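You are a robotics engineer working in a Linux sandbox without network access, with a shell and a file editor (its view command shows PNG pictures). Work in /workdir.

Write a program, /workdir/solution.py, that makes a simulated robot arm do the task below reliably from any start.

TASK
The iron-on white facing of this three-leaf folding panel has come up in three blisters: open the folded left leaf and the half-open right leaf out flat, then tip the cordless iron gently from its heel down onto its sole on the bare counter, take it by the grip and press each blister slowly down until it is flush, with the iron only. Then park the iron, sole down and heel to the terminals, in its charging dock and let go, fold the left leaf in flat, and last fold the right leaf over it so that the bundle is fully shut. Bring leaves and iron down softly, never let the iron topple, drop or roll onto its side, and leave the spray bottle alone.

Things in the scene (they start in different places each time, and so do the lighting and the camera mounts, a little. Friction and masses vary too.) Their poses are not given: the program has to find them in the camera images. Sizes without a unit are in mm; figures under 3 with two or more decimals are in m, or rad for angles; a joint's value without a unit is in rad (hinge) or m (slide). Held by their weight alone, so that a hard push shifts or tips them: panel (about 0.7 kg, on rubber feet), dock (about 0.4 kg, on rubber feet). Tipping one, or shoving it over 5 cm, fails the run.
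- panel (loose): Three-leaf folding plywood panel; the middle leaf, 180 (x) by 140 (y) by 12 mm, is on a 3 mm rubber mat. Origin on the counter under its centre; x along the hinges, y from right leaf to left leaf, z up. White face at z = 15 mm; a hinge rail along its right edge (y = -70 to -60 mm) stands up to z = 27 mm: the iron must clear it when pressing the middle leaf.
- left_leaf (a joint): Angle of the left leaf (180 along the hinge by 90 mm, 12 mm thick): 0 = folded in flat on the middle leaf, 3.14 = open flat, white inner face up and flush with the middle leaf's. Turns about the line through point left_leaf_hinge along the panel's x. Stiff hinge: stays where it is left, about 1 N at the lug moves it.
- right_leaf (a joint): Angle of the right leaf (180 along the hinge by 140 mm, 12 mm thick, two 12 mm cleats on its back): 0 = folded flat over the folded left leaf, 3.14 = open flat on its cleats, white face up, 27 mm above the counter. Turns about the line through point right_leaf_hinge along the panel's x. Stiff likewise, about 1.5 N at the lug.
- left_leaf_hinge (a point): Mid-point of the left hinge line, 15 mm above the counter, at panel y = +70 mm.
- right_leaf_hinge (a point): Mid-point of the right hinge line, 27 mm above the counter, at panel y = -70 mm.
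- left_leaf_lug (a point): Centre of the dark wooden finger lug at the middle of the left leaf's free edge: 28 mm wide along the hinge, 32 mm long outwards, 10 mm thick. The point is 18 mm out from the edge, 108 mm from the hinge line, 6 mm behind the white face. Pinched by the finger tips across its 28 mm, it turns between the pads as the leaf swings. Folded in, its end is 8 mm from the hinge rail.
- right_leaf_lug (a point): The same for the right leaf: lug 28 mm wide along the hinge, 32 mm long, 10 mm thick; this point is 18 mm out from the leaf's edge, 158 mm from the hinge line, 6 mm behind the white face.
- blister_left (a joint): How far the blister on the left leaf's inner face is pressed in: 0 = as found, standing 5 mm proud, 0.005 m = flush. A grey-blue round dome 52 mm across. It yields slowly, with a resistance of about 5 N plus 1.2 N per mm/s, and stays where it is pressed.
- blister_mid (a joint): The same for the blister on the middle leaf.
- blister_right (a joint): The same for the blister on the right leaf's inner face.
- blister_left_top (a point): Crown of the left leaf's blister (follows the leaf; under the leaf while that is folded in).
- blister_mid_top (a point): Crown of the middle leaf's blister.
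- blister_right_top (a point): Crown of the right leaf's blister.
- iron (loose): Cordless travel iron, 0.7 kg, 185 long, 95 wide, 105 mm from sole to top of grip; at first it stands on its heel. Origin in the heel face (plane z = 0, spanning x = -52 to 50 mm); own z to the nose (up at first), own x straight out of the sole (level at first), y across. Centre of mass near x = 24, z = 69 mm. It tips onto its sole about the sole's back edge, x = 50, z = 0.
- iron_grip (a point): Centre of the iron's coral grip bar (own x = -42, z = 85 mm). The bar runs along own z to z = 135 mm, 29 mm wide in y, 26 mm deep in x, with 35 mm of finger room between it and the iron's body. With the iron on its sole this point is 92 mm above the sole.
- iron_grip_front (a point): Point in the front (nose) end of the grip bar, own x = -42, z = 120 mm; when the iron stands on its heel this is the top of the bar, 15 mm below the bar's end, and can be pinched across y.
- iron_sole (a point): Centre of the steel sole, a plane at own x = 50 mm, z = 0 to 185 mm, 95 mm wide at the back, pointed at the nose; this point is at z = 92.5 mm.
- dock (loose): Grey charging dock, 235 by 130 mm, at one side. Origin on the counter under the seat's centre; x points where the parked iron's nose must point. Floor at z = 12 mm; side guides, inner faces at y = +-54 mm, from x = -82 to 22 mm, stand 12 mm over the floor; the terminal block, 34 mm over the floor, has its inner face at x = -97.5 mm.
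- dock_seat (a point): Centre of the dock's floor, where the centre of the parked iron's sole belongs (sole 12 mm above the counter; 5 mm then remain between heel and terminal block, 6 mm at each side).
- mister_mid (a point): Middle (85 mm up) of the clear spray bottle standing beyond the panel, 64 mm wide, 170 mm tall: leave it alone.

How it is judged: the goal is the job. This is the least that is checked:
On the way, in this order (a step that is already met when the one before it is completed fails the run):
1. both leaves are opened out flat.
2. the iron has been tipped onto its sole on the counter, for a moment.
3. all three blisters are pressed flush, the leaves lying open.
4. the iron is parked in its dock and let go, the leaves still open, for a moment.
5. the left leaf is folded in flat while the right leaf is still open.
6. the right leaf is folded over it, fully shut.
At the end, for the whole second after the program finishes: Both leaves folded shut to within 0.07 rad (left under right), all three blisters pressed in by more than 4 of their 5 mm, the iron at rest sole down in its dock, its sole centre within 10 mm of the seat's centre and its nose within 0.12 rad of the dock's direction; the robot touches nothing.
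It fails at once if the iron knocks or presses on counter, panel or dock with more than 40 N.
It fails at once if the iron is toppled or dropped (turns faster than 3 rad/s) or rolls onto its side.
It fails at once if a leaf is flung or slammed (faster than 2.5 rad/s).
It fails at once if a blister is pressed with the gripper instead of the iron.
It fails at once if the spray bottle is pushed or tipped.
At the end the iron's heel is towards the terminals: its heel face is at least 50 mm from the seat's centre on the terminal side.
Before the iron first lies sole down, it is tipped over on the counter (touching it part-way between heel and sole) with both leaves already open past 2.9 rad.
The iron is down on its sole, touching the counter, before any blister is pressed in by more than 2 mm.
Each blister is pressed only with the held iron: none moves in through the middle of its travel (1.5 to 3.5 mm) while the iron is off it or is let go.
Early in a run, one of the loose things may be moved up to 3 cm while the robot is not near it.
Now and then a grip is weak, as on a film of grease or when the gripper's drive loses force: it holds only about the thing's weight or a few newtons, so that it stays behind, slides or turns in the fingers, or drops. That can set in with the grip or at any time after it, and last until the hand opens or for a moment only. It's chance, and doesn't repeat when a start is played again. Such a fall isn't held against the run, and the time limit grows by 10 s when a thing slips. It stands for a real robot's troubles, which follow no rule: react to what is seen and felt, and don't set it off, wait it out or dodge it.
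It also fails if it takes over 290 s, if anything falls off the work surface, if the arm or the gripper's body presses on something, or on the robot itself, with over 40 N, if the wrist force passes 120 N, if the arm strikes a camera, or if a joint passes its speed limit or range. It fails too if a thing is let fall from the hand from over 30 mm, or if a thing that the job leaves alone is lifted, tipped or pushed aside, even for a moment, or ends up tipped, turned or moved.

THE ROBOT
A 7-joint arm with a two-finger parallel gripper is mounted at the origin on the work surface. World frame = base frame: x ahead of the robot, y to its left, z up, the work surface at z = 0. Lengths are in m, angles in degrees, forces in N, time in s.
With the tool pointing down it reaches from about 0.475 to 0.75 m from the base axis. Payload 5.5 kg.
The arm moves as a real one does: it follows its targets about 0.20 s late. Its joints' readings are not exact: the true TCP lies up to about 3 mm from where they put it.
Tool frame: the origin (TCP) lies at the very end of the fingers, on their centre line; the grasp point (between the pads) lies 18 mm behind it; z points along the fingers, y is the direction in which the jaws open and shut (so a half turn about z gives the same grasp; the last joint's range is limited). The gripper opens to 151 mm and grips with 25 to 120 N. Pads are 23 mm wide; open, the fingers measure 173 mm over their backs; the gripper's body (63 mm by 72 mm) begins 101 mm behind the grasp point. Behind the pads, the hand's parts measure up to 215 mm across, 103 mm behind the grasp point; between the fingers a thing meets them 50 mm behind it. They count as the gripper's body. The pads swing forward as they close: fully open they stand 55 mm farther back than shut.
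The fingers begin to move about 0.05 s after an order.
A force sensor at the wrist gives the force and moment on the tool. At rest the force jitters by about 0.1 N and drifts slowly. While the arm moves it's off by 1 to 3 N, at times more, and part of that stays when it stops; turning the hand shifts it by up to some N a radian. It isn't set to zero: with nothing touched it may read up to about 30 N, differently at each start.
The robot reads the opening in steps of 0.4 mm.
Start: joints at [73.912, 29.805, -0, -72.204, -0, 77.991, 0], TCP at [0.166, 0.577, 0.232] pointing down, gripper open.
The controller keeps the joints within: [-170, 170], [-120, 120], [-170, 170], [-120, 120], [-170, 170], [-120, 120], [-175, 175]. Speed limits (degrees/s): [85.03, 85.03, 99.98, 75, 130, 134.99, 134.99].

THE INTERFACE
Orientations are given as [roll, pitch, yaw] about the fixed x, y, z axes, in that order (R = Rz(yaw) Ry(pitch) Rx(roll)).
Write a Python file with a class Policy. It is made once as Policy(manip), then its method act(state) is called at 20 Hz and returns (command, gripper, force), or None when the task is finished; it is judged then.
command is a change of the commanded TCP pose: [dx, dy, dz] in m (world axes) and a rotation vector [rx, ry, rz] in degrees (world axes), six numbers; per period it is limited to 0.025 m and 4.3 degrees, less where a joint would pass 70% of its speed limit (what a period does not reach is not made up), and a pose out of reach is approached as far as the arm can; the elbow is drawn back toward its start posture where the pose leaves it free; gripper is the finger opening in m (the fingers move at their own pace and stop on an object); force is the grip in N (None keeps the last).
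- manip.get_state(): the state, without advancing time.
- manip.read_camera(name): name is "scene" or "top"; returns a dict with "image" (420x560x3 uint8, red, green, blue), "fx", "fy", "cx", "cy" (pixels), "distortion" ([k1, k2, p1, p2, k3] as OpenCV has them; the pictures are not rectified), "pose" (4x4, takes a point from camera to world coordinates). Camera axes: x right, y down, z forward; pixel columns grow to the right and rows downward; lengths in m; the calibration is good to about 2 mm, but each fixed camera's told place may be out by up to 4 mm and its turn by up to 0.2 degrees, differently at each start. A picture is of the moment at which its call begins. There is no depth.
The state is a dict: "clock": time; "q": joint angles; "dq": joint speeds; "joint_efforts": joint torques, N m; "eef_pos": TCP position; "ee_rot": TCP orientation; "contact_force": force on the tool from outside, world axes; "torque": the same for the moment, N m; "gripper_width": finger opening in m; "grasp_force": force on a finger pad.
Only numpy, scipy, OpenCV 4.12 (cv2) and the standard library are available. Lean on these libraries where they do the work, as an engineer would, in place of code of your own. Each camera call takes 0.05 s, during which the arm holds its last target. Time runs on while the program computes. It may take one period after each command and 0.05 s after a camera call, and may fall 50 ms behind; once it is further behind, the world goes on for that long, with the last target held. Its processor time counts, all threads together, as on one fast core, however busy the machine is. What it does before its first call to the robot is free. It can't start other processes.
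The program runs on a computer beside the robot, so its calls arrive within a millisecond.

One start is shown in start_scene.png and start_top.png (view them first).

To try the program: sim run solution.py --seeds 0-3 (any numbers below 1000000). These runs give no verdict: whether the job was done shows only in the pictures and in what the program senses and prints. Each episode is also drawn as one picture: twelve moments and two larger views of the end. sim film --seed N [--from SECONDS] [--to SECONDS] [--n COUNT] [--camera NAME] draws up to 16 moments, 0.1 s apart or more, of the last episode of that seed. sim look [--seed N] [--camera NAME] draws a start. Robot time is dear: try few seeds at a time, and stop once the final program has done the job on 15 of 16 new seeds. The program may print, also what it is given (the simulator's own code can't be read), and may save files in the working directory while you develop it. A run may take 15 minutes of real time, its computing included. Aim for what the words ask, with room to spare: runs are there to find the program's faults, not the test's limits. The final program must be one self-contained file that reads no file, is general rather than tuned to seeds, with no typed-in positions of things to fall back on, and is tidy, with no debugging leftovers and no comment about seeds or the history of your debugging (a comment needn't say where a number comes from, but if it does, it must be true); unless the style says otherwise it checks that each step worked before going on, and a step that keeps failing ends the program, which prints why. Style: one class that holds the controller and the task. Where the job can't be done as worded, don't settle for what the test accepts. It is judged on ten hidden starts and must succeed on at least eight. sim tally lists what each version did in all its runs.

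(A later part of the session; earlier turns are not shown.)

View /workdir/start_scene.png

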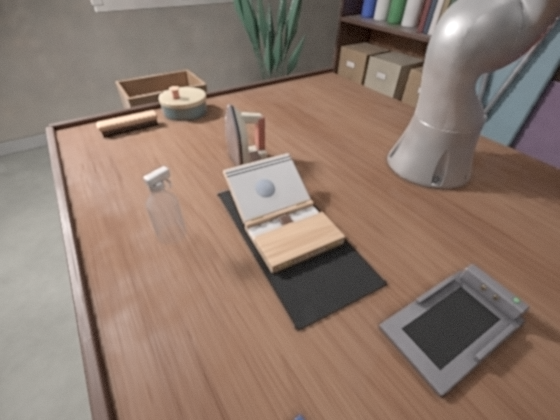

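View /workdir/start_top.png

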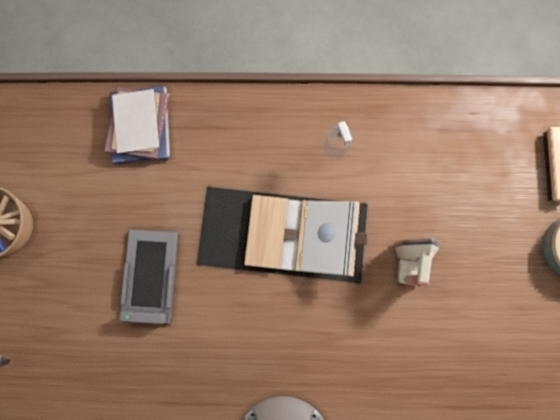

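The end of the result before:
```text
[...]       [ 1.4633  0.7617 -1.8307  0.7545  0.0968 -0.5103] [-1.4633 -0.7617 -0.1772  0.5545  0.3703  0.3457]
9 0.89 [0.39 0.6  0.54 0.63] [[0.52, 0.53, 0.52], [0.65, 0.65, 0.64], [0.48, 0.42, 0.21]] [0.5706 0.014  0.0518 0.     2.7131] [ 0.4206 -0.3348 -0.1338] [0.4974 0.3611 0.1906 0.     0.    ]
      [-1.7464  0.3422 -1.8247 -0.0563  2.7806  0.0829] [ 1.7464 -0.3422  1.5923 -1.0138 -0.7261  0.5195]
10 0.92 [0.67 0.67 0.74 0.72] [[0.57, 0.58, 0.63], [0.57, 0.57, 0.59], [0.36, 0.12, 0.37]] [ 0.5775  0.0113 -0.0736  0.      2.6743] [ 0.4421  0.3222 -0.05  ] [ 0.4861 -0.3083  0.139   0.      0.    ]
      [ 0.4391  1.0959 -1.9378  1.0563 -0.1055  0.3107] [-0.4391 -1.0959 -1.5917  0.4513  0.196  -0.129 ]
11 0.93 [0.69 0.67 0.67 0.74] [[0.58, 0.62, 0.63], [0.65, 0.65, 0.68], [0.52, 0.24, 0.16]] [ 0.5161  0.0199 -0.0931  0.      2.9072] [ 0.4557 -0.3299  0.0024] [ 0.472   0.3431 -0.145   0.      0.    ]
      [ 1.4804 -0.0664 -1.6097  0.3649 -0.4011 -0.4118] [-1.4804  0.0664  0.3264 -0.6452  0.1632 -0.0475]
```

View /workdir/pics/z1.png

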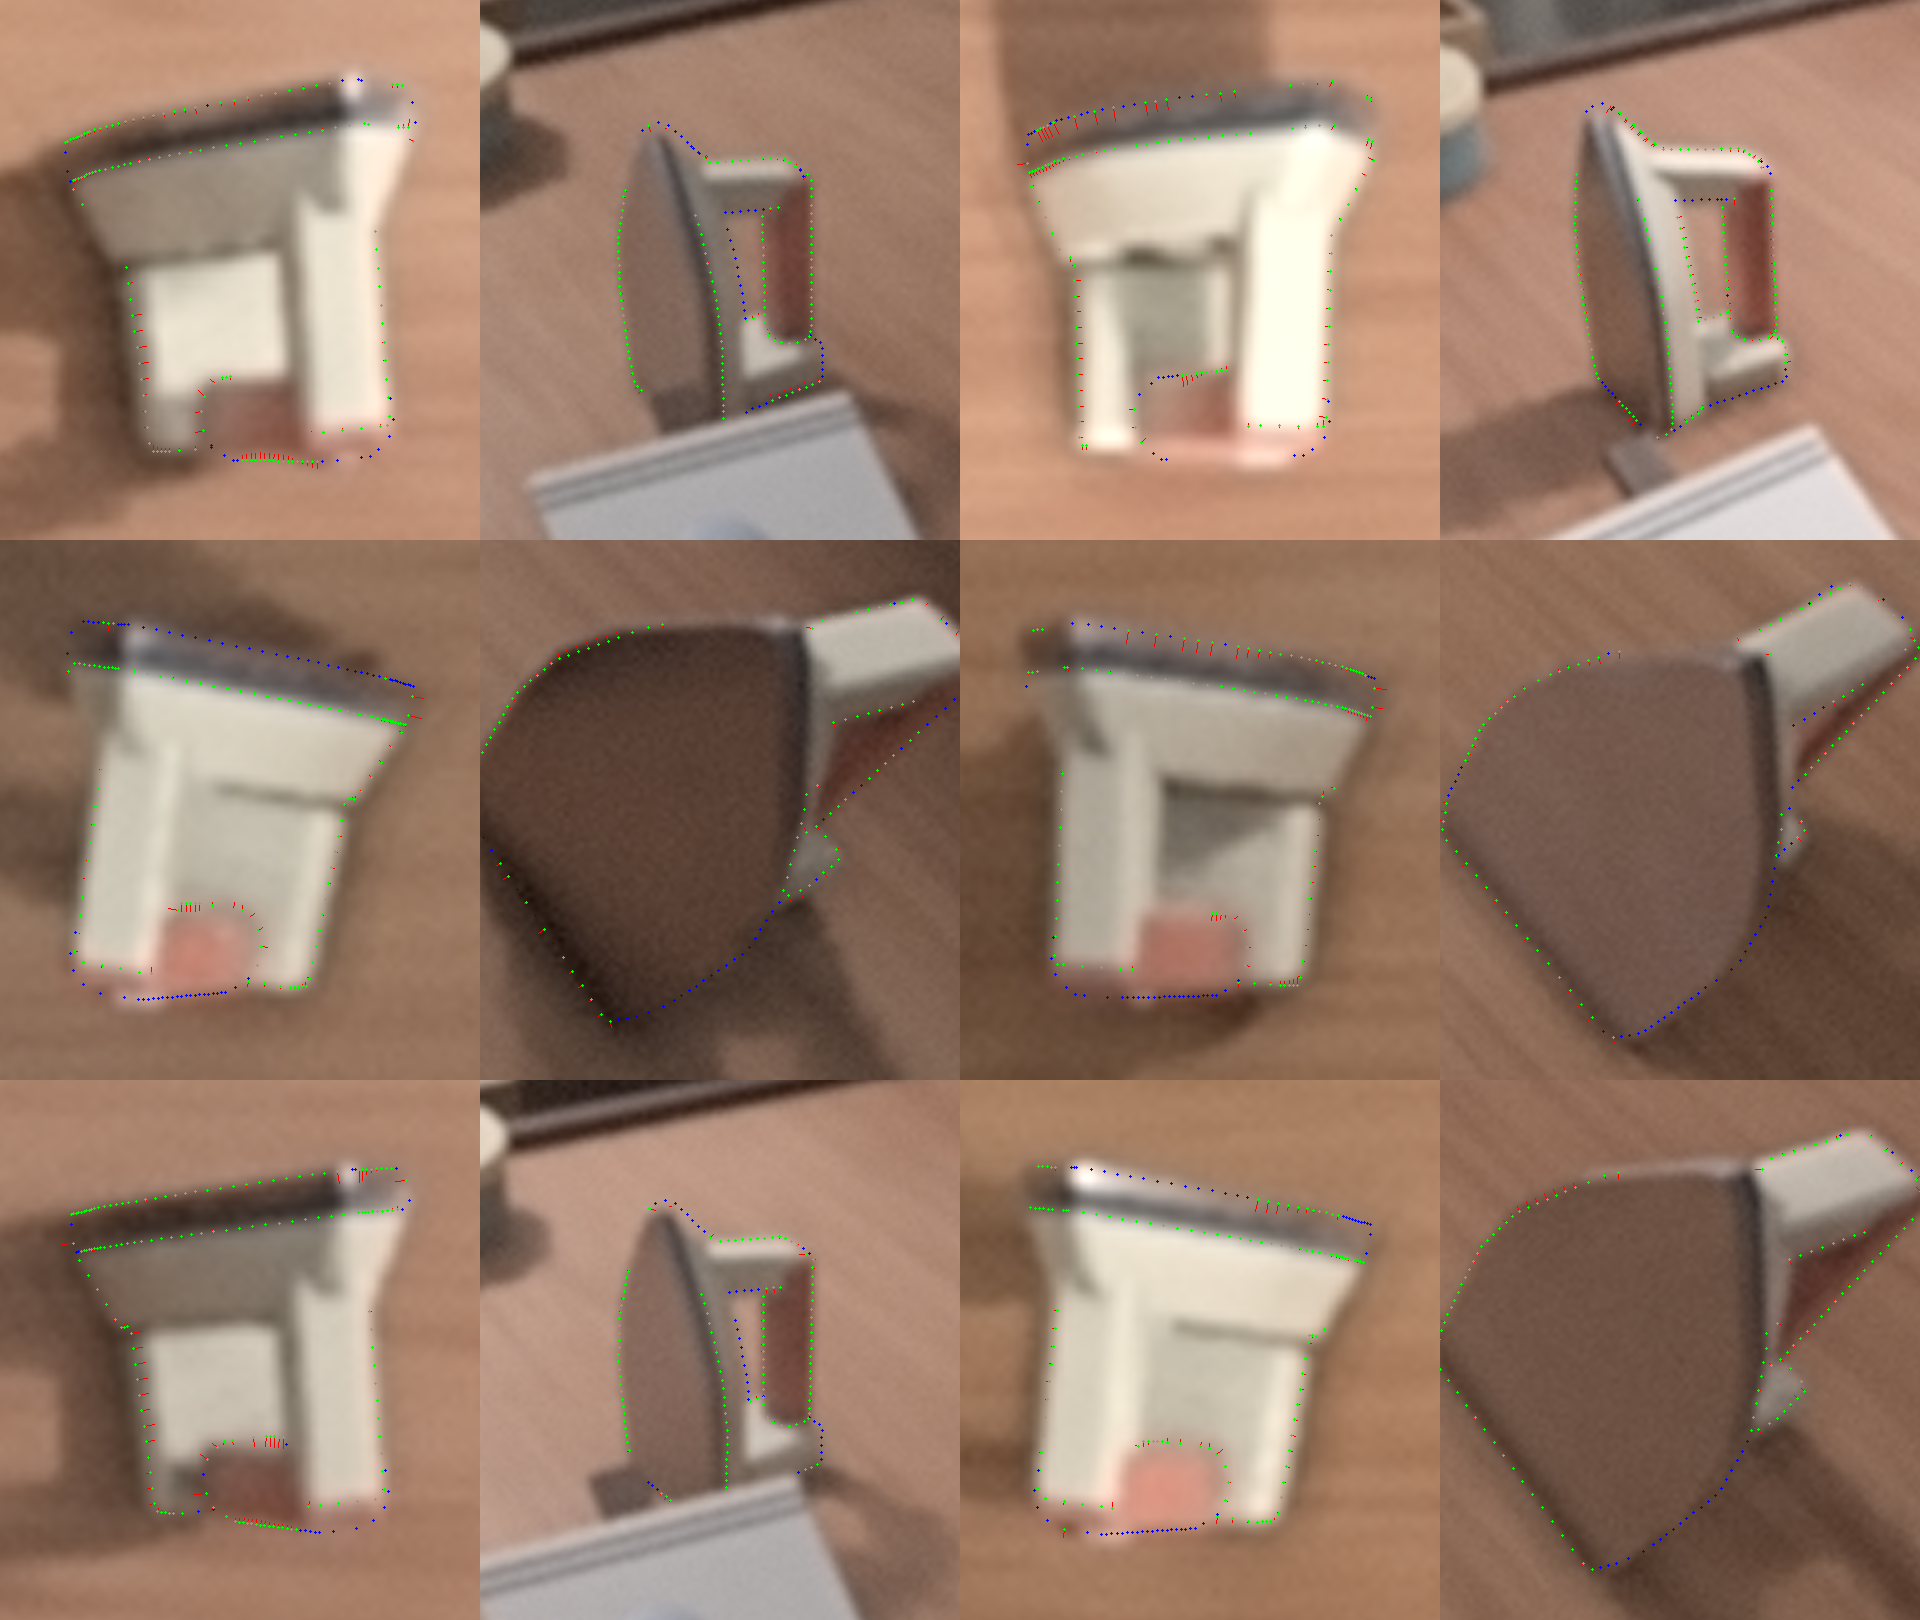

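```bash
cd /workdir; sed -i "s/'w4': 10.5/'w4': 13/" dev/vis.py; cat > dev/exp1.py <<'E'
import pickle
class Policy(Vis):
    def __init__(s, m):
        Vis.__init__(s); s.m=m; s.script=s.run(); s.width=.15; s.grip=25; s.log=[]; s.tag=''; s.shots=[]; s.zero=np.zeros(3)
    def act(s, st):
        s.st=st
        if not s.log: s.p=np.array(st['eef_pos']); s.R=Rotation.from_euler('xyz',st['ee_rot'],degrees=True)
        s.log.append(dict(st,cmd=s.p.copy(),tag=s.tag,zero=s.zero))
        try: p,R=next(s.script)
        except StopIteration:
            pickle.dump((s.log,s.shots),open('/workdir/data/exp.pkl','wb')); return None
        c=np.r_[p-s.p,(R*s.R.inv()).as_rotvec(degrees=True)]; s.p,s.R=np.array(p),R
        return c,s.width,s.grip
    def wait(s,t):
        for _ in range(round(t*20)): yield s.p,s.R
    def move(s,p,R=None,v=.25):
        R=s.R if R is None else R
        pol=lambda p:np.array([np.hypot(*p[:2]),np.arctan2(p[1],p[0]),p[2]])
        a,b=pol(s.p),pol(np.array(p)); R0=s.R; rv=(R*R0.inv()).as_rotvec()
        n=int(20*max(.3,1.5*np.linalg.norm(p-s.p)/v,1.5*np.linalg.norm(rv)/1.0))
        for i in range(1,n+1):
            u=i/n; u=u*u*(3-2*u); r,t,z=a+(b-a)*u
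            yield np.array([r*np.cos(t),r*np.sin(t),z]),Rotation.from_rotvec(rv*u)*R0
    def tare(s):
        yield from s.wait(.5)
        s.zero=np.mean([l['contact_force'] for l in s.log[-3:]],0)
    def f(s): return s.st['contact_force']-s.zero
    def touch(s,zmin,v=.006,F=3):
        while s.f()[2]<F and s.p[2]>zmin: yield s.p-(0,0,v/20),s.R
        s.zt=s.st['eef_pos'][2]; print(s.tag,'touch',s.zt,s.p[2],s.st['gripper_width'])
    def shot(s):
        c={n:s.m.read_camera(n) for n in CAMERAS}; s.set_images(c); s.shots.append((s.tag,c,s.st,{k:v.copy() for k,v in s.pose.items()},dict(s.fix)))
    def run(s):
        down=lambda yaw,tilt=0:Rotation.from_euler('xyz',[np.pi,-tilt,yaw])
        s.shot(); s.survey(); print(s.pose)
        s.width=0
        P=s.pose['panel']; R=down(P[2]+np.pi/2)
        spot=apply(s.frames('panel',P)['panel'],(0,.14,0))
        yield from s.move(spot+(0,0,.232),R)
        yield from s.move(spot+(0,0,.05),R); yield from s.wait(.5)
        for w in (0,.028,.046):
            s.tag='z%g'%w; s.width=w; yield from s.move(spot+(0,0,.009),v=.1); yield from s.tare(); s.shot()
            yield from s.touch(-.01,.004); yield from s.wait(.5)
        yield from s.move(spot+(0,0,.07)); s.shot()
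        print(s.refine(['panel'],dict(panel=[0,1,2,4])),s.pose['panel'])
        def lug(side,a,drop):
            P=s.pose['panel'].copy(); P[3:]=a
            return apply(s.frames('panel',P)[side],(0,-.108,.006) if side=='left' else (0,.158,.006))-(0,0,drop)
        s.tag='lapp'; yield from s.move(lug('left',0,-.05)); yield from s.move(lug('left',0,-.01),v=.1); yield from s.tare()
        yield from s.touch(0.005); dz=s.zt+.003-.015; print('dz',dz)
        yield from s.move(lug('left',0,.004-dz)); yield from s.tare()
        s.tag='lclose'; s.width=0.02; yield from s.wait(1); s.shot()
        s.tag='left'
        for u in np.linspace(0,1,120): yield lug('left',3.1*u*u*(3-2*u),.004-dz),R
        yield from s.wait(.5); s.shot(); s.tag='lrel'; s.width=.046; yield from s.wait(.7); yield from s.move(s.p+(0,0,.08))
        s.pose['panel'][3]=3.1
        a0=s.pose['panel'][4]; s.tag='rapp'
        yield from s.move(lug('right',a0,-.04)); yield from s.move(lug('right',a0,.005-dz),v=.1); yield from s.tare()
        s.tag='rclose'; s.width=.02; yield from s.wait(1); s.tag='right'
        for u in np.linspace(0,1,40): yield lug('right',a0+(3.14-a0)*u*u*(3-2*u),.005-dz),R
        yield from s.wait(.5); s.shot(); s.tag='rrel'; s.width=.055; yield from s.wait(.7); yield from s.move(np.r_[s.p[:2],.23]); s.pose['panel'][4]=3.14
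        I=s.pose['iron']; R=down(I[2])
        def pin(a):
            p=s.pose['iron'].copy(); p[3]=a
            return apply(s.frames('iron',p)['iron'],(-.042,0,.12))-(0,0,.018-dz)
        s.tag='iapp'; yield from s.move(np.r_[pin(0)[:2],.23],R); s.shot(); yield from s.move(pin(0),v=.1); yield from s.tare()
        s.tag='iclose'; s.width=.02; yield from s.wait(1); s.shot(); s.tag='tip'
        for u in np.linspace(0,1,160):
            yield pin(np.pi/2*u*u*(3-2*u)),R
            if np.linalg.norm(s.f())>28: break
        yield from s.wait(.5); s.shot(); s.tag='irel'; s.width=.06; yield from s.wait(1); yield from s.move(s.p+(0,0,.12))
        yield from s.move(np.array([.35,-.5*np.sign(s.p[1])*-1.,.25])); yield from s.wait(.5); s.shot()
E
cat dev/vis.py dev/exp1.py > dev/run1.py; time sim run dev/run1.py --seeds 3; ls pics
```

```text
seed 3: stopped at 29.97 s: the force at the wrist passed 120 N (29.97 s, 0.9 s of it while the program computed)
  peaks (forces smoothed over 0.04 s; joint_speed as a share of its limit): {'wrist_N': 123.41, 'joint_speed': 0.29}
  printed:
    {'panel': array([0.51669871, 0.01134869, 0.01668053, 0.        , 2.88088898]), 'dock': array([0.42423636, 0.33269282, 0.00709459]), 'iron': array([ 0.49847272, -0.35764406, -0.13495193,  0.        ,  0.        ])}
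    z0 touch 0.0014635954091827726 0.000600000000000004 0.0
    z0.028 touch 0.0001810122652198161 -0.0005999999999999978 0.028002
    z0.046 touch -0.001982803110205166 -0.0027999999999999987 0.045952
    (np.float64(0.6434782608695652), 1035) [0.51665489 0.01137454 0.01610353 0.         2.87727155]
    lapp touch 0.01001655693891388 0.008799999999999917 0.045952
    dz -0.00198344306108612
seed 3 drawn, picture: /workdir/pics/film_14_3.png
1 run
film_14_3.png
m_scene.png
m_top.png
z1.png
z2.png

real	0m27.671s
user	0m0.034s
sys	0m0.000s
```

View /workdir/pics/film_14_3.png

```bash
cd /workdir; python3 -c "import matplotlib" ; sim film --seed 3 --from 24 --to 30 --n 12
```

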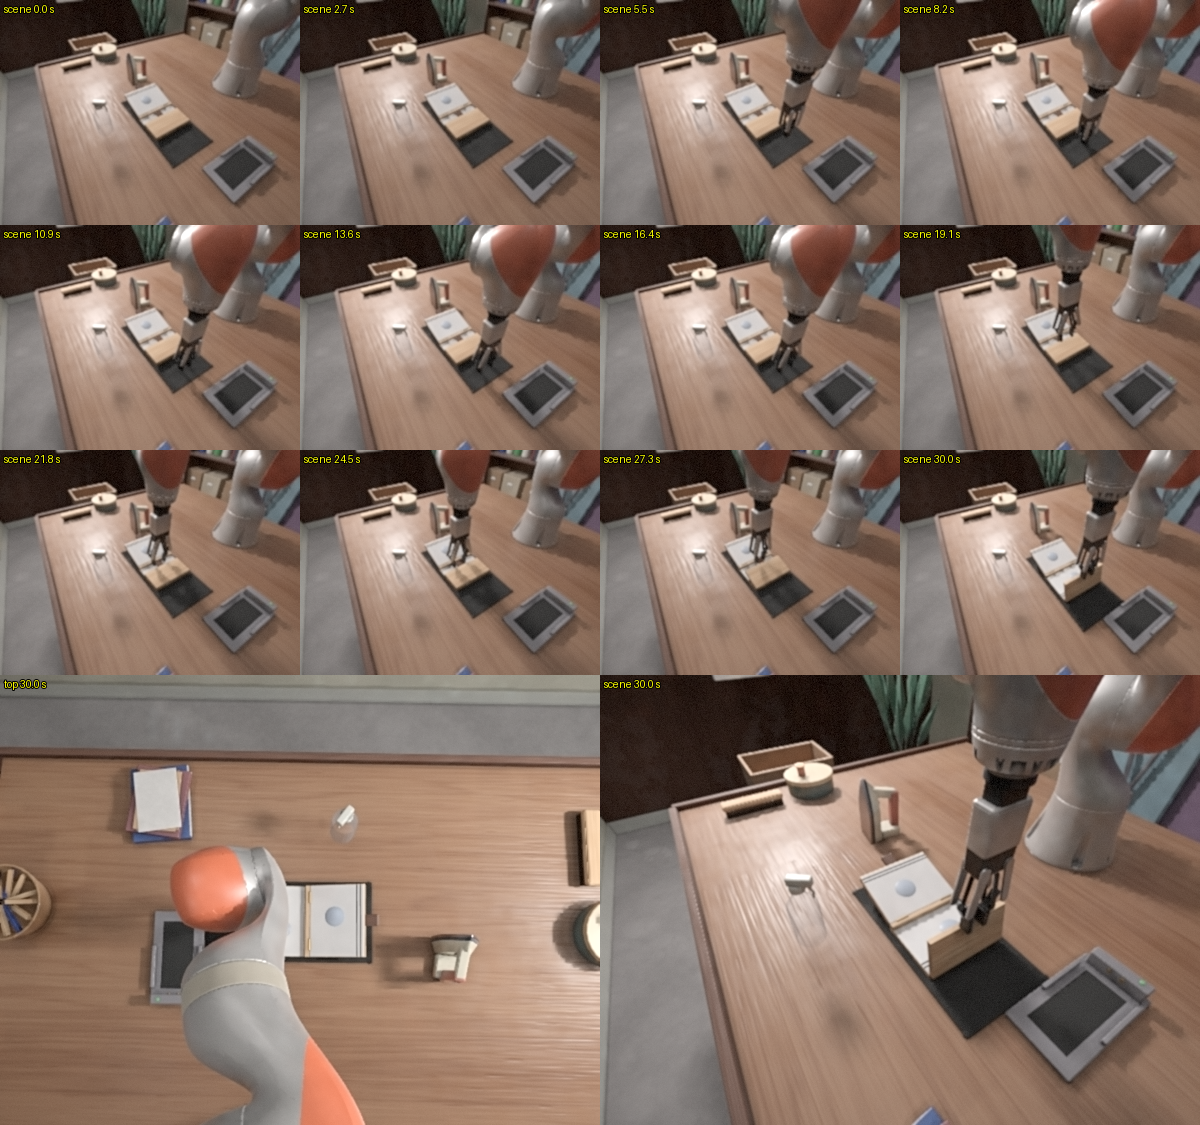

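```text
picture: /workdir/pics/part_0_3.png
Traceback (most recent call last):
  File "<string>", line 1, in <module>
    import matplotlib
ModuleNotFoundError: No module named 'matplotlib'
```

```bash
cd /workdir; sim film --seed 3 --from 26.5 --to 30 --n 12
```

View /workdir/pics/part_0_3.png

```text
picture: /workdir/pics/part_1_3.png
```

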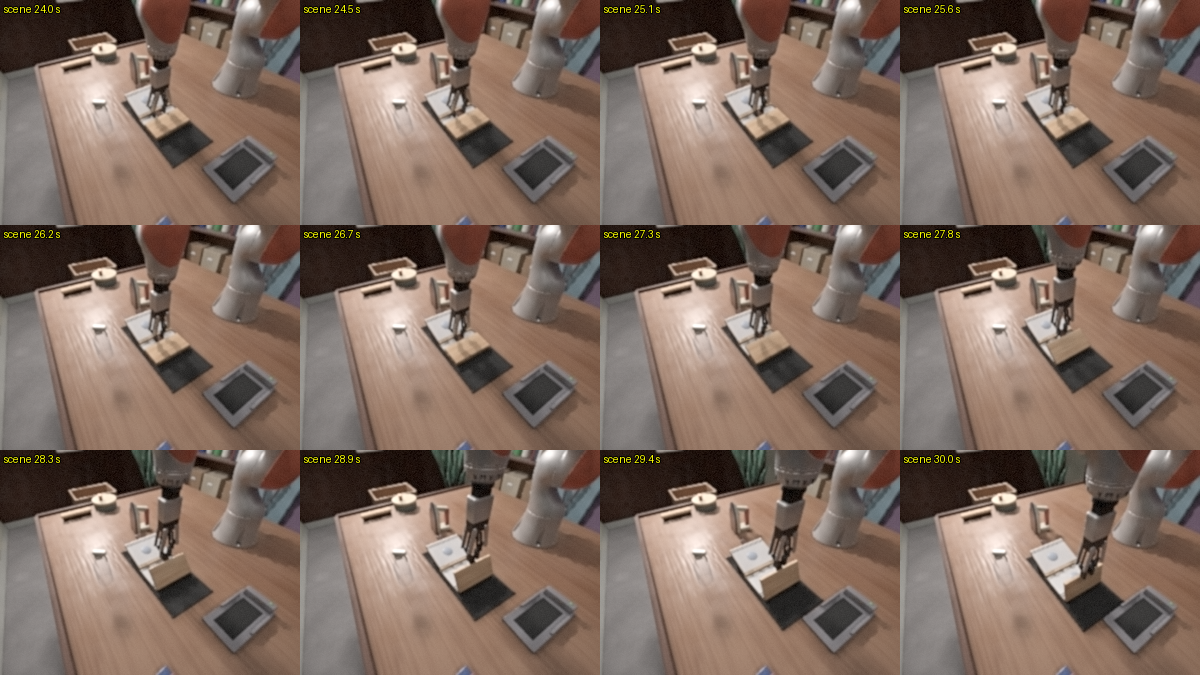

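```bash
cd /workdir; python3 - <<'E'
s=open('dev/exp1.py').read()
s=s.replace("s.script=s.run();","s.script=s.run(); s.fh=open('/workdir/data/log.pkl','wb');")
s=s.replace("        try: p,R","        pickle.dump(dict(s.log[-1],w=s.width),s.fh); s.fh.flush()\n        try: p,R")
s=s.replace("pickle.dump((s.log,s.shots),open('/workdir/data/exp.pkl','wb')); return None","return None")
s=s.replace("dict(s.fix)))","dict(s.fix))); pickle.dump(s.shots[-1],s.fh)")
open('dev/exp1.py','w').write(s)
i=s.index("        s.width=0\n")
s=s[:i]+'''        s.width=.046
        P=s.pose['panel']; R=down(P[2]+np.pi/2)
        def lug(side,a,drop):
            P=s.pose['panel'].copy(); P[3:]=a
            return apply(s.frames('panel',P)[side],(0,-.108,.006) if side=='left' else (0,.158,.006))-(0,0,drop)
        s.tag='lapp'; yield from s.move(lug('left',0,-.15),R,.35); yield from s.move(lug('left',0,.002),v=.2); yield from s.tare()
        yield from s.touch(0.005); dz=s.zt+.0035-.015; print('dz',dz)
        yield from s.move(lug('left',0,.005-dz)); yield from s.tare()
        s.tag='lclose'; s.width=0.032; yield from s.wait(.5)
        for w in np.arange(.032,.024,-.0001): s.width=w; yield from s.wait(.05)
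        s.width=.0; yield from s.wait(.5); s.shot()
        s.tag='left'
        for a in np.linspace(0,.5,40): yield lug('left',a,.005-dz),R
        yield from s.wait(.5); s.shot()
        s.tag='lopen'
        for w in np.arange(.026,.030,.0001): s.width=w; yield from s.wait(.05)
        s.shot()
'''
open('dev/exp2.py','w').write(s)
E
cat > dev/lg.py <<'E'
import pickle,sys,numpy as np
np.set_printoptions(precision=2,suppress=True,linewidth=200)
def read(f='/workdir/data/log.pkl'):
    L=[];S=[]
    with open(f,'rb') as h:
        while 1:
            try: x=pickle.load(h)
            except Exception: break
            (L if isinstance(x,dict) else S).append(x)
    return L,S
if __name__=='__main__':
    L,S=read(); tags=sys.argv[1].split(','); k=int(sys.argv[2]); t0=None
    for i,l in enumerate(L):
        if l['tag'] in tags:
            if t0 is None: t0=l['torque']
            if i%k==0: print('%6.2f %-7s'%(l['clock'],l['tag']),l['eef_pos']*1e3,'lag',(l['cmd']-l['eef_pos'])*1e3,'F',l['contact_force']-l['zero'],'T',l['torque']-t0,'w %.1f %.1f g %.1f'%(l['w']*1e3,l['gripper_width']*1e3,l['grasp_force']))
E
cat dev/vis.py dev/exp2.py > dev/run1.py; sim run dev/run1.py --seeds 3; python3 dev/lg.py lclose,left,lopen 2;  python3 dev/lg.py lapp 1 | tail -40
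```

```text
seed 3: ran (19.24 s, 0.94 s of it while the program computed)
  peaks (forces smoothed over 0.04 s; joint_speed as a share of its limit): {'wrist_N': 23.06, 'joint_speed': 0.41}
  printed:
    {'panel': array([0.51669871, 0.01134869, 0.01668053, 0.        , 2.88088898]), 'dock': array([0.42423636, 0.33269282, 0.00709459]), 'iron': array([ 0.49847272, -0.35764406, -0.13495193,  0.        ,  0.        ])}
    lapp touch 0.010043909416228163 0.008799999999999973 0.045952
    dz -0.0014560905837718366
seed 3 drawn, picture: /workdir/pics/film_15_3.png
1 run
  8.24 lclose  [517.34 -26.67  14.52] lag [-0.01  0.02  0.03] F [-0.   -0.07 -0.31] T [ 0.   -0.01  0.  ] w 32.0 39.5 g 0.0
  8.34 lclose  [517.35 -26.63  14.54] lag [-0.02 -0.02  0.01] F [-0.01 -0.09 -0.15] T [-0.   -0.01 -0.01] w 32.0 32.0 g 0.0
  8.44 lclose  [517.32 -26.67  14.53] lag [0.01 0.02 0.01] F [ 0.04  0.07 -0.13] T [-0.  0. -0.] w 32.0 32.0 g 0.0
  8.54 lclose  [517.37 -26.63  14.55] lag [-0.03 -0.02 -0.01] F [-0.06 -0.13 -0.09] T [ 0.01 -0.01 -0.  ] w 32.0 32.0 g 0.0
  8.64 lclose  [517.32 -26.64  14.55] lag [ 0.02 -0.01 -0.  ] F [-0.16 -0.06 -0.12] T [-0.01  0.   -0.01] w 32.0 32.0 g 0.0
  8.74 lclose  [517.34 -26.64  14.53] lag [-0.01 -0.    0.01] F [ 0.06  0.04 -0.27] T [ 0. -0. -0.] w 31.9 32.0 g 0.0
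  8.84 lclose  [517.37 -26.65  14.55] lag [-0.04  0.   -0.  ] F [-0.1  -0.05 -0.27] T [-0. -0.  0.] w 31.7 32.0 g 0.0
  8.94 lclose  [517.34 -26.65  14.54] lag [-0.01  0.01  0.  ] F [ 0.01  0.01 -0.18] T [-0. -0. -0.] w 31.5 31.6 g 0.0
  9.04 lclose  [517.34 -26.63  14.54] lag [-0.01 -0.02  0.01] F [-0.04 -0.   -0.12] T [-0.  0. -0.] w 31.3 31.2 g 0.0
  9.14 lclose  [517.38 -26.63  14.55] lag [-0.05 -0.02 -0.01] F [-0.06 -0.13 -0.22] T [ 0. -0.  0.] w 31.1 31.2 g 0.0
  9.24 lclose  [517.37 -26.68  14.56] lag [-0.04  0.03 -0.02] F [-0.06 -0.07 -0.22] T [-0.  0. -0.] w 30.9 30.9 g 0.0
  9.34 lclose  [517.36 -26.68  14.54] lag [-0.03  0.03  0.01] F [-0.09 -0.03 -0.22] T [-0.    0.01  0.  ] w 30.7 30.9 g 0.0
  9.44 lclose  [517.35 -26.69  14.55] lag [-0.02  0.04 -0.01] F [ 0.   -0.05 -0.14] T [-0.  0.  0.] w 30.5 30.5 g 0.0
  9.54 lclose  [517.36 -26.65  14.55] lag [-0.03 -0.   -0.  ] F [-0.07 -0.03 -0.29] T [ 0.   -0.01 -0.  ] w 30.3 30.5 g 0.0
  9.64 lclose  [517.36 -26.67  14.55] lag [-0.03  0.02 -0.01] F [-0.13  0.07 -0.07] T [-0.01 -0.    0.  ] w 30.1 30.2 g 0.0
  9.74 lclose  [517.38 -26.66  14.56] lag [-0.05  0.01 -0.01] F [-0.03 -0.06 -0.33] T [0.01 0.   0.  ] w 29.9 30.2 g 0.0
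  9.84 lclose  [517.36 -26.61  14.55] lag [-0.03 -0.04 -0.  ] F [-0.   -0.04 -0.1 ] T [-0.   -0.01 -0.01] w 29.7 29.8 g 0.0
  9.94 lclose  [517.36 -26.66  14.54] lag [-0.03  0.01  0.01] F [ 0.05 -0.02 -0.04] T [ 0.    0.01 -0.01] w 29.5 29.4 g 0.0
 10.04 lclose  [517.36 -26.68  14.54] lag [-0.02  0.03  0.01] F [-0.07  0.02 -0.17] T [-0.    0.01 -0.01] w 29.3 29.4 g 0.0
 10.14 lclose  [517.3  -26.66  14.54] lag [0.03 0.01 0.  ] F [-0.53 -0.04  0.08] T [-0.    0.13  0.01] w 29.1 29.1 g 0.2
 10.24 lclose  [517.27 -26.67  14.55] lag [ 0.06  0.02 -0.01] F [-0.58 -0.22 -0.07] T [-0.02  0.25  0.  ] w 28.9 29.1 g 0.4
 10.34 lclose  [517.18 -26.66  14.52] lag [0.15 0.02 0.03] F [-1.21 -0.2  -0.12] T [-0.04  0.36  0.01] w 28.7 28.7 g 0.5
 10.44 lclose  [517.13 -26.68  14.5 ] lag [0.21 0.04 0.05] F [-1.63 -0.29 -0.17] T [-0.05  0.48  0.02] w 28.5 28.7 g 0.7
 10.54 lclose  [517.06 -26.72  14.48] lag [0.27 0.08 0.06] F [-1.93 -0.15  0.2 ] T [-0.05  0.6   0.02] w 28.3 28.4 g 0.9
 10.64 lclose  [516.99 -26.67  14.48] lag [0.34 0.03 0.06] F [-2.45 -0.33 -0.11] T [-0.08  0.72  0.02] w 28.1 28.4 g 1.1
 10.74 lclose  [516.97 -26.68  14.47] lag [0.37 0.03 0.07] F [-2.53 -0.32 -0.03] T [-0.09  0.82  0.04] w 27.9 28.0 g 1.5
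 10.84 lclose  [516.95 -26.68  14.47] lag [0.39 0.03 0.07] F [-2.62 -0.33 -0.15] T [-0.09  0.84  0.06] w 27.7 28.0 g 3.1
 10.94 lclose  [516.91 -26.67  14.45] lag [0.42 0.03 0.1 ] F [-2.63 -0.53 -0.04] T [-0.11  0.87  0.08] w 27.5 27.6 g 5.0
 11.04 lclose  [516.89 -26.66  14.45] lag [0.44 0.01 0.09] F [-2.77 -0.43  0.06] T [-0.11  0.87  0.09] w 27.3 27.6 g 7.0
 11.14 lclose  [516.93 -26.62  14.46] lag [ 0.4  -0.03  0.09] F [-2.64 -0.46 -0.05] T [-0.12  0.87  0.11] w 27.1 27.6 g 9.1
 11.24 lclose  [516.9  -26.69  14.46] lag [0.43 0.04 0.08] F [-2.78 -0.46  0.18] T [-0.11  0.88  0.13] w 26.9 27.3 g 11.1
 11.34 lclose  [516.93 -26.66  14.46] lag [0.4  0.01 0.09] F [-2.79 -0.5   0.1 ] T [-0.12  0.88  0.15] w 26.7 27.3 g 13.2
 11.44 lclose  [516.93 -26.66  14.46] lag [0.4  0.01 0.08] F [-2.79 -0.52  0.16] T [-0.11  0.87  0.15] w 26.5 26.9 g 15.3
 11.54 lclose  [516.93 -26.69  14.47] lag [0.4  0.04 0.08] F [-2.85 -0.62  0.29] T [-0.13  0.88  0.15] w 26.3 26.9 g 17.4
 11.64 lclose  [516.9  -26.65  14.45] lag [0.43 0.01 0.1 ] F [-2.9  -0.49  0.24] T [-0.12  0.88  0.16] w 26.1 26.9 g 19.5
 11.74 lclose  [516.93 -26.67  14.45] lag [0.4  0.02 0.09] F [-2.83 -0.49  0.38] T [-0.12  0.89  0.16] w 25.9 26.6 g 21.6
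 11.84 lclose  [516.91 -26.7   14.45] lag [0.42 0.05 0.1 ] F [-2.9  -0.46  0.31] T [-0.12  0.89  0.17] w 25.7 26.6 g 23.7
 11.94 lclose  [516.9  -26.68  14.46] lag [0.43 0.03 0.09] F [-3.04 -0.54  0.5 ] T [-0.13  0.89  0.17] w 25.5 26.6 g 25.0
 12.04 lclose  [516.92 -26.7   14.45] lag [0.42 0.06 0.09] F [-2.92 -0.54  0.41] T [-0.11  0.89  0.16] w 25.3 26.6 g 25.0
 12.14 lclose  [516.9  -26.68  14.45] lag [0.43 0.03 0.1 ] F [-2.88 -0.57  0.42] T [-0.12  0.89  0.17] w 25.1 26.6 g 25.0
 12.24 lclose  [516.89 -26.67  14.46] lag [0.44 0.03 0.09] F [-2.86 -0.59  0.53] T [-0.13  0.88  0.16] w 24.9 26.6 g 25.0
 12.34 lclose  [516.9  -26.66  14.45] lag [0.44 0.01 0.09] F [-2.91 -0.66  0.39] T [-0.11  0.89  0.16] w 24.7 26.6 g 25.0
 12.44 lclose  [516.89 -26.67  14.44] lag [0.45 0.03 0.1 ] F [-2.85 -0.59  0.56] T [-0.12  0.89  0.16] w 24.5 26.6 g 25.0
 12.54 lclose  [516.92 -26.69  14.47] lag [0.41 0.05 0.08] F [-2.88 -0.43  0.49] T [-0.12  0.89  0.16] w 24.3 26.6 g 25.0
 12.64 lclose  [516.89 -26.67  14.46] lag [0.44 0.02 0.09] F [-2.76 -0.63  0.49] T [-0.11  0.89  0.16] w 24.1 26.6 g 25.0
 12.74 lclose  [516.94 -26.67  14.48] lag [0.4  0.03 0.07] F [-2.95 -0.55  0.46] T [-0.11  0.88  0.15] w 0.0 26.6 g 25.0
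 12.84 lclose  [516.91 -26.68  14.48] lag [0.42 0.04 0.07] F [-2.85 -0.42  0.49] T [-0.1   0.89  0.16] w 0.0 26.6 g 25.0
 12.94 lclose  [516.87 -26.69  14.43] lag [0.46 0.04 0.11] F [-2.76 -0.53  0.5 ] T [-0.12  0.88  0.16] w 0.0 26.6 g 25.0
 13.04 lclose  [516.94 -26.67  14.48] lag [0.39 0.02 0.06] F [-2.87 -0.49  0.49] T [-0.11  0.89  0.17] w 0.0 26.6 g 25.0
 13.14 lclose  [516.91 -26.7   14.44] lag [0.43 0.05 0.1 ] F [-2.88 -0.49  0.39] T [-0.1   0.88  0.16] w 0.0 26.6 g 25.0
 13.34 left    [516.93 -26.74  14.47] lag [0.4  0.18 1.46] F [-2.88 -0.85  0.38] T [-0.21  0.87  0.16] w 0.0 26.6 g 25.0
 13.44 left    [516.91 -26.68  14.97] lag [0.42 0.34 3.72] F [-1.78 -0.68 -1.88] T [-0.23  0.58  0.15] w 0.0 26.2 g 25.1
 13.54 left    [517.   -26.47  16.62] lag [0.32 0.43 4.83] F [-1.28 -0.15 -4.42] T [-0.24  0.24  0.12] w 0.0 26.2 g 25.3
 13.64 left    [517.11 -26.27  18.96] lag [0.21 0.59 5.24] F [-0.    0.18 -4.35] T [-0.23  0.11  0.12] w 0.0 26.2 g 25.3
 13.74 left    [517.16 -25.95  21.55] lag [0.15 0.72 5.39] F [-0.48  0.08 -4.01] T [-0.14  0.1   0.13] w 0.0 26.2 g 25.4
 13.84 left    [517.19 -25.56  24.25] lag [0.11 0.83 5.41] F [-0.31  0.23 -4.21] T [-0.09  0.05  0.12] w 0.0 26.2 g 25.4
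 13.94 left    [517.13 -25.12  26.93] lag [0.16 0.97 5.45] F [-0.35  0.71 -4.31] T [-0.07  0.04  0.12] w 0.0 26.2 g 25.4
 14.04 left    [517.18 -24.63  29.69] lag [0.1  1.12 5.39] F [-0.55  0.99 -4.27] T [-0.1   0.01  0.11] w 0.0 26.2 g 25.4
 14.14 left    [517.15 -24.02  32.38] lag [0.12 1.22 5.38] F [-0.72  0.78 -4.25] T [-0.05 -0.01  0.11] w 0.0 26.2 g 25.4
 14.24 left    [517.16 -23.42  35.09] lag [0.1  1.41 5.33] F [-0.11  0.5  -4.87] T [-0.06  0.    0.1 ] w 0.0 26.2 g 25.4
 14.34 left    [517.16 -22.66  37.75] lag [0.08 1.49 5.3 ] F [ 0.24  0.65 -4.72] T [-0.03 -0.01  0.1 ] w 0.0 26.2 g 25.4
 14.44 left    [517.1  -21.91  40.37] lag [0.13 1.67 5.3 ] F [ 0.15  0.78 -4.74] T [-0.06 -0.04  0.1 ] w 0.0 26.2 g 25.4
 14.54 left    [517.11 -21.05  43.02] lag [0.1  1.79 5.24] F [-0.03  0.73 -4.52] T [-0.05 -0.03  0.11] w 0.0 26.2 g 25.4
 14.64 left    [517.1  -20.12  45.65] lag [0.1  1.91 5.18] F [-0.1   0.49 -4.69] T [-0.   -0.03  0.09] w 0.0 26.2 g 25.4
 14.74 left    [517.09 -19.1   48.23] lag [0.08 2.02 5.14] F [-0.27  1.17 -4.36] T [-0.04 -0.05  0.08] w 0.0 26.2 g 25.4
 14.84 left    [517.06 -18.08  50.78] lag [0.1  2.17 5.1 ] F [-0.09 -0.02 -4.67] T [-0.07 -0.08  0.09] w 0.0 26.2 g 25.4
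 14.94 left    [517.06 -16.94  53.33] lag [0.07 2.28 5.03] F [ 0.03  0.55 -4.73] T [-0.1  -0.1   0.09] w 0.0 26.2 g 25.4
 15.04 left    [517.07 -15.77  55.88] lag [0.04 2.42 4.92] F [-0.08  0.23 -4.78] T [-0.07 -0.09  0.09] w 0.0 26.2 g 25.4
 15.14 left    [517.08 -14.54  58.34] lag [0.01 2.56 4.87] F [ 0.57  0.73 -4.38] T [-0.09 -0.13  0.09] w 0.0 26.2 g 25.4
 15.24 left    [517.07 -13.22  60.77] lag [-0.01  2.67  4.82] F [-0.03  0.31 -4.42] T [-0.12 -0.13  0.08] w 0.0 26.2 g 25.4
 15.34 left    [517.04 -11.89  63.07] lag [0.02 1.34 2.51] F [ 0.36  0.55 -4.31] T [-0.14 -0.08  0.07] w 0.0 26.2 g 25.4
 15.44 left    [517.01 -11.11  64.45] lag [0.06 0.56 1.13] F [ 0.27  0.03 -4.58] T [-0.14 -0.12  0.07] w 0.0 26.2 g 25.4
 15.54 left    [517.04 -10.79  65.08] lag [0.02 0.24 0.51] F [ 0.78  0.32 -4.71] T [-0.12 -0.13  0.05] w 0.0 26.2 g 25.4
 15.64 left    [517.01 -10.67  65.31] lag [0.05 0.12 0.28] F [ 0.79  0.17 -4.5 ] T [-0.23 -0.15  0.07] w 0.0 26.2 g 25.4
 15.74 left    [516.99 -10.59  65.4 ] lag [0.07 0.04 0.19] F [ 0.83  0.03 -4.47] T [-0.25 -0.15  0.06] w 0.0 26.2 g 25.4
 15.94 lopen   [517.01 -10.56  65.47] lag [0.05 0.01 0.12] F [ 0.77 -0.11 -4.53] T [-0.26 -0.15  0.05] w 26.1 26.2 g 25.4
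 16.04 lopen   [517.03 -10.61  65.49] lag [0.04 0.06 0.1 ] F [ 0.67 -0.18 -4.31] T [-0.27 -0.15  0.05] w 26.3 26.2 g 25.4
 16.14 lopen   [516.99 -10.57  65.45] lag [0.07 0.02 0.14] F [ 0.57  0.19 -4.05] T [-0.12 -0.15  0.08] w 26.5 26.6 g 21.9
 16.24 lopen   [517.03 -10.55  65.48] lag [ 0.03 -0.01  0.11] F [ 0.82  0.38 -4.07] T [-0.06 -0.13  0.07] w 26.7 26.6 g 19.2
 16.34 lopen   [517.01 -10.52  65.49] lag [ 0.06 -0.03  0.09] F [ 0.57  0.5  -3.75] T [ 0.03 -0.13  0.07] w 26.9 26.9 g 16.5
 16.44 lopen   [517.01 -10.51  65.5 ] lag [ 0.05 -0.04  0.08] F [ 0.58  0.72 -3.44] T [ 0.11 -0.12  0.08] w 27.1 26.9 g 13.8
 16.54 lopen   [516.99 -10.47  65.47] lag [ 0.07 -0.08  0.12] F [ 0.44  0.71 -3.25] T [ 0.17 -0.12  0.08] w 27.3 27.3 g 11.1
 16.64 lopen   [517.04 -10.46  65.54] lag [ 0.02 -0.09  0.05] F [ 0.36  0.99 -2.96] T [ 0.24 -0.1   0.07] w 27.5 27.3 g 8.3
 16.74 lopen   [517.03 -10.44  65.53] lag [ 0.04 -0.11  0.05] F [ 0.45  0.94 -2.85] T [ 0.32 -0.11  0.06] w 27.7 27.6 g 5.6
 16.84 lopen   [517.02 -10.44  65.52] lag [ 0.04 -0.11  0.07] F [ 0.42  1.07 -2.8 ] T [ 0.34 -0.11  0.05] w 27.9 27.6 g 3.0
 16.94 lopen   [517.03 -10.48  65.53] lag [ 0.04 -0.07  0.05] F [-0.05  0.93 -1.44] T [0.25 0.01 0.02] w 28.1 28.0 g 0.9
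 17.04 lopen   [517.06 -10.55  65.58] lag [0.   0.   0.01] F [-0.   -0.01 -0.08] T [ 0.03  0.03 -0.  ] w 28.3 28.4 g 0.0
 17.14 lopen   [517.12 -10.55  65.6 ] lag [-0.06  0.   -0.01] F [ 0.08  0.07 -0.23] T [-0.   -0.01  0.  ] w 28.5 28.4 g 0.0
 17.24 lopen   [517.09 -10.56  65.59] lag [-0.02  0.01 -0.  ] F [ 0.12 -0.15 -0.1 ] T [ 0.   -0.01 -0.01] w 28.7 28.7 g 0.0
 17.34 lopen   [517.11 -10.56  65.6 ] lag [-0.05  0.01 -0.02] F [ 0.17 -0.01 -0.05] T [-0.   -0.01  0.01] w 28.9 28.7 g 0.0
 17.44 lopen   [517.07 -10.57  65.58] lag [-0.    0.02  0.  ] F [ 0.03 -0.01  0.07] T [ 0.    0.   -0.01] w 29.1 29.1 g 0.0
 17.54 lopen   [517.08 -10.55  65.6 ] lag [-0.02 -0.   -0.01] F [ 0.12 -0.06 -0.03] T [0. 0. 0.] w 29.3 29.1 g 0.0
 17.64 lopen   [517.1  -10.53  65.6 ] lag [-0.04 -0.02 -0.01] F [ 0.11  0.04 -0.09] T [-0.   -0.01 -0.  ] w 29.5 29.4 g 0.0
 17.74 lopen   [517.08 -10.56  65.57] lag [-0.01  0.01  0.01] F [-0.02  0.18 -0.15] T [ 0.   -0.    0.01] w 29.7 29.4 g 0.0
 17.84 lopen   [517.1  -10.56  65.6 ] lag [-0.04  0.01 -0.01] F [ 0.19 -0.03 -0.06] T [-0. -0. -0.] w 29.9 29.8 g 0.0
  6.19 lapp    [517.34 -26.66  16.86] lag [-0.01  0.02 -1.16] F [0.01 0.19 0.35] T [ 0.01 -0.   -0.01] w 46.0 46.0 g 0.0
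  6.24 lapp    [517.34 -26.67  16.57] lag [-0.    0.02 -1.17] F [-0.37  0.19  0.45] T [ 0.    0.01 -0.01] w 46.0 46.0 g 0.0
  6.29 lapp    [517.37 -26.65  16.26] lag [-0.03  0.   -1.16] F [-0.22  0.31  0.3 ] T [ 0.01 -0.01 -0.01] w 46.0 46.0 g 0.0
  6.34 lapp    [517.35 -26.63  15.97] lag [-0.02 -0.01 -1.17] F [-0.17  0.15  0.2 ] T [-0.    0.01 -0.01] w 46.0 46.0 g 0.0
  6.39 lapp    [517.39 -26.68  15.69] lag [-0.06  0.03 -1.19] F [-0.09  0.29  0.06] T [ 0.01  0.   -0.02] w 46.0 46.0 g 0.0
  6.44 lapp    [517.36 -26.65  15.38] lag [-0.03  0.   -1.18] F [-0.11  0.14  0.18] T [-0.   -0.   -0.02] w 46.0 46.0 g 0.0
  6.49 lapp    [517.36 -26.66  15.08] lag [-0.02  0.02 -1.18] F [-0.13  0.08  0.3 ] T [ 0.01  0.   -0.  ] w 46.0 46.0 g 0.0
  6.54 lapp    [517.35 -26.68  14.77] lag [-0.02  0.04 -1.17] F [-0.26  0.21  0.2 ] T [ 0.01  0.   -0.01] w 46.0 46.0 g 0.0
  6.59 lapp    [517.35 -26.7   14.46] lag [-0.02  0.06 -1.16] F [-0.07  0.26  0.6 ] T [ 0.   -0.   -0.01] w 46.0 46.0 g 0.0
  6.64 lapp    [517.33 -26.66  14.16] lag [ 0.01  0.01 -1.16] F [-0.18  0.41  0.42] T [ 0.01 -0.   -0.01] w 46.0 46.0 g 0.0
  6.69 lapp    [517.36 -26.65  13.86] lag [-0.02  0.01 -1.16] F [-0.27  0.43  0.24] T [ 0.02  0.01 -0.01] w 46.0 46.0 g 0.0
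  6.74 lapp    [517.35 -26.63  13.57] lag [-0.02 -0.01 -1.17] F [-0.08  0.27  0.3 ] T [-0.  0. -0.] w 46.0 46.0 g 0.0
  6.79 lapp    [517.36 -26.68  13.28] lag [-0.03  0.03 -1.18] F [-0.11  0.25  0.2 ] T [ 0.01  0.   -0.01] w 46.0 46.0 g 0.0
  6.84 lapp    [517.37 -26.65  12.98] lag [-0.04  0.   -1.18] F [-0.29  0.16 -0.  ] T [ 0.01  0.   -0.01] w 46.0 46.0 g 0.0
  6.89 lapp    [517.36 -26.68  12.67] lag [-0.03  0.04 -1.17] F [-0.18  0.04  0.05] T [ 0.    0.   -0.01] w 46.0 46.0 g 0.0
  6.94 lapp    [517.35 -26.66  12.36] lag [-0.02  0.01 -1.16] F [-0.37  0.2   0.13] T [ 0.    0.   -0.01] w 46.0 46.0 g 0.0
  6.99 lapp    [517.33 -26.68  12.07] lag [ 0.01  0.03 -1.17] F [-0.02  0.04  0.  ] T [ 0. -0. -0.] w 46.0 46.0 g 0.0
  7.04 lapp    [517.36 -26.62  11.77] lag [-0.03 -0.03 -1.17] F [-0.27 -0.18  0.17] T [ 0.01  0.01 -0.02] w 46.0 46.0 g 0.0
  7.09 lapp    [517.34 -26.7   11.49] lag [-0.01  0.06 -1.19] F [-0.03 -0.03  0.33] T [0.01 0.01 0.01] w 46.0 46.0 g 0.0
  7.14 lapp    [517.38 -26.68  11.18] lag [-0.04  0.04 -1.18] F [-0.18  0.06 -0.13] T [-0.   -0.   -0.01] w 46.0 46.0 g 0.0
  7.19 lapp    [517.36 -26.67  10.88] lag [-0.03  0.02 -1.18] F [-0.33 -0.05  0.13] T [ 0.01  0.   -0.01] w 46.0 46.0 g 0.0
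  7.24 lapp    [517.42 -26.63  10.61] lag [-0.09 -0.02 -1.21] F [0.05 0.04 0.16] T [ 0.01  0.01 -0.01] w 46.0 46.0 g 0.0
  7.29 lapp    [517.39 -26.67  10.3 ] lag [-0.06  0.02 -1.2 ] F [-0.37 -0.16  0.02] T [ 0.    0.01 -0.01] w 46.0 46.0 g 0.0
  7.34 lapp    [517.41 -26.62  10.04] lag [-0.07 -0.02 -1.24] F [-1.35 -0.02 10.43] T [ 0.02  0.65 -0.  ] w 46.0 46.0 g 5.1
  7.39 lapp    [517.38 -26.66   9.92] lag [-0.05  0.01 -0.7 ] F [-3.04  0.13 19.65] T [ 0.05  1.4  -0.  ] w 46.0 46.0 g 9.8
  7.44 lapp    [517.41 -26.64   9.86] lag [-0.08 -0.01  0.43] F [-4.23  0.28 25.13] T [ 0.07  1.83 -0.01] w 46.0 46.0 g 12.6
  7.49 lapp    [517.34 -26.67   9.87] lag [-0.01  0.02  1.8 ] F [-3.63  0.09 20.15] T [ 0.07  1.61 -0.01] w 46.0 46.0 g 10.0
  7.54 lapp    [517.34 -26.67  10.07] lag [-0.01  0.02  2.98] F [-1.58  0.09  5.53] T [ 0.04  0.62 -0.01] w 46.0 46.0 g 2.7
  7.59 lapp    [517.34 -26.63  10.47] lag [-0.01 -0.01  3.65] F [-0.21 -0.08 -0.42] T [-0.   -0.01 -0.02] w 46.0 46.0 g 0.0
  7.64 lapp    [517.32 -26.64  11.24] lag [ 0.01 -0.    3.31] F [-0.37 -0.04 -0.02] T [ 0.01  0.01 -0.01] w 46.0 46.0 g 0.0
  7.69 lapp    [517.34 -26.68  12.13] lag [-0.01  0.03  2.42] F [-0.35 -0.03  0.12] T [-0.    0.01 -0.01] w 46.0 46.0 g 0.0
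  7.74 lapp    [517.39 -26.67  12.94] lag [-0.06  0.02  1.61] F [-0.22 -0.09  0.37] T [ 0.    0.01 -0.01] w 46.0 46.0 g 0.0
  7.79 lapp    [517.35 -26.66  13.49] lag [-0.02  0.02  1.06] F [-0.38 -0.09  0.23] T [ 0.    0.   -0.01] w 46.0 46.0 g 0.0
  7.84 lapp    [517.4  -26.65  13.88] lag [-0.06  0.01  0.66] F [-0.31 -0.1   0.17] T [ 0.   -0.    0.01] w 46.0 46.0 g 0.0
  7.89 lapp    [517.33 -26.64  14.11] lag [ 0.   -0.    0.44] F [-0.27  0.09  0.22] T [ 0.    0.   -0.01] w 46.0 46.0 g 0.0
  7.94 lapp    [517.4  -26.64  14.32] lag [-0.07 -0.01  0.22] F [-0.31  0.05  0.19] T [-0.01 -0.   -0.02] w 46.0 46.0 g 0.0
  7.99 lapp    [517.36 -26.69  14.38] lag [-0.02  0.04  0.17] F [-0.18  0.09  0.12] T [ 0.  0. -0.] w 46.0 46.0 g 0.0
  8.04 lapp    [517.36 -26.67  14.44] lag [-0.02  0.02  0.1 ] F [-0.18  0.15  0.15] T [-0. -0. -0.] w 46.0 46.0 g 0.0
  8.09 lapp    [517.37 -26.68  14.5 ] lag [-0.04  0.04  0.05] F [-0.17  0.06  0.23] T [ 0.    0.   -0.01] w 46.0 46.0 g 0.0
  8.14 lapp    [517.36 -26.64  14.5 ] lag [-0.03 -0.    0.04] F [-0.2   0.11  0.17] T [-0.01  0.01 -0.01] w 46.0 46.0 g 0.0
```

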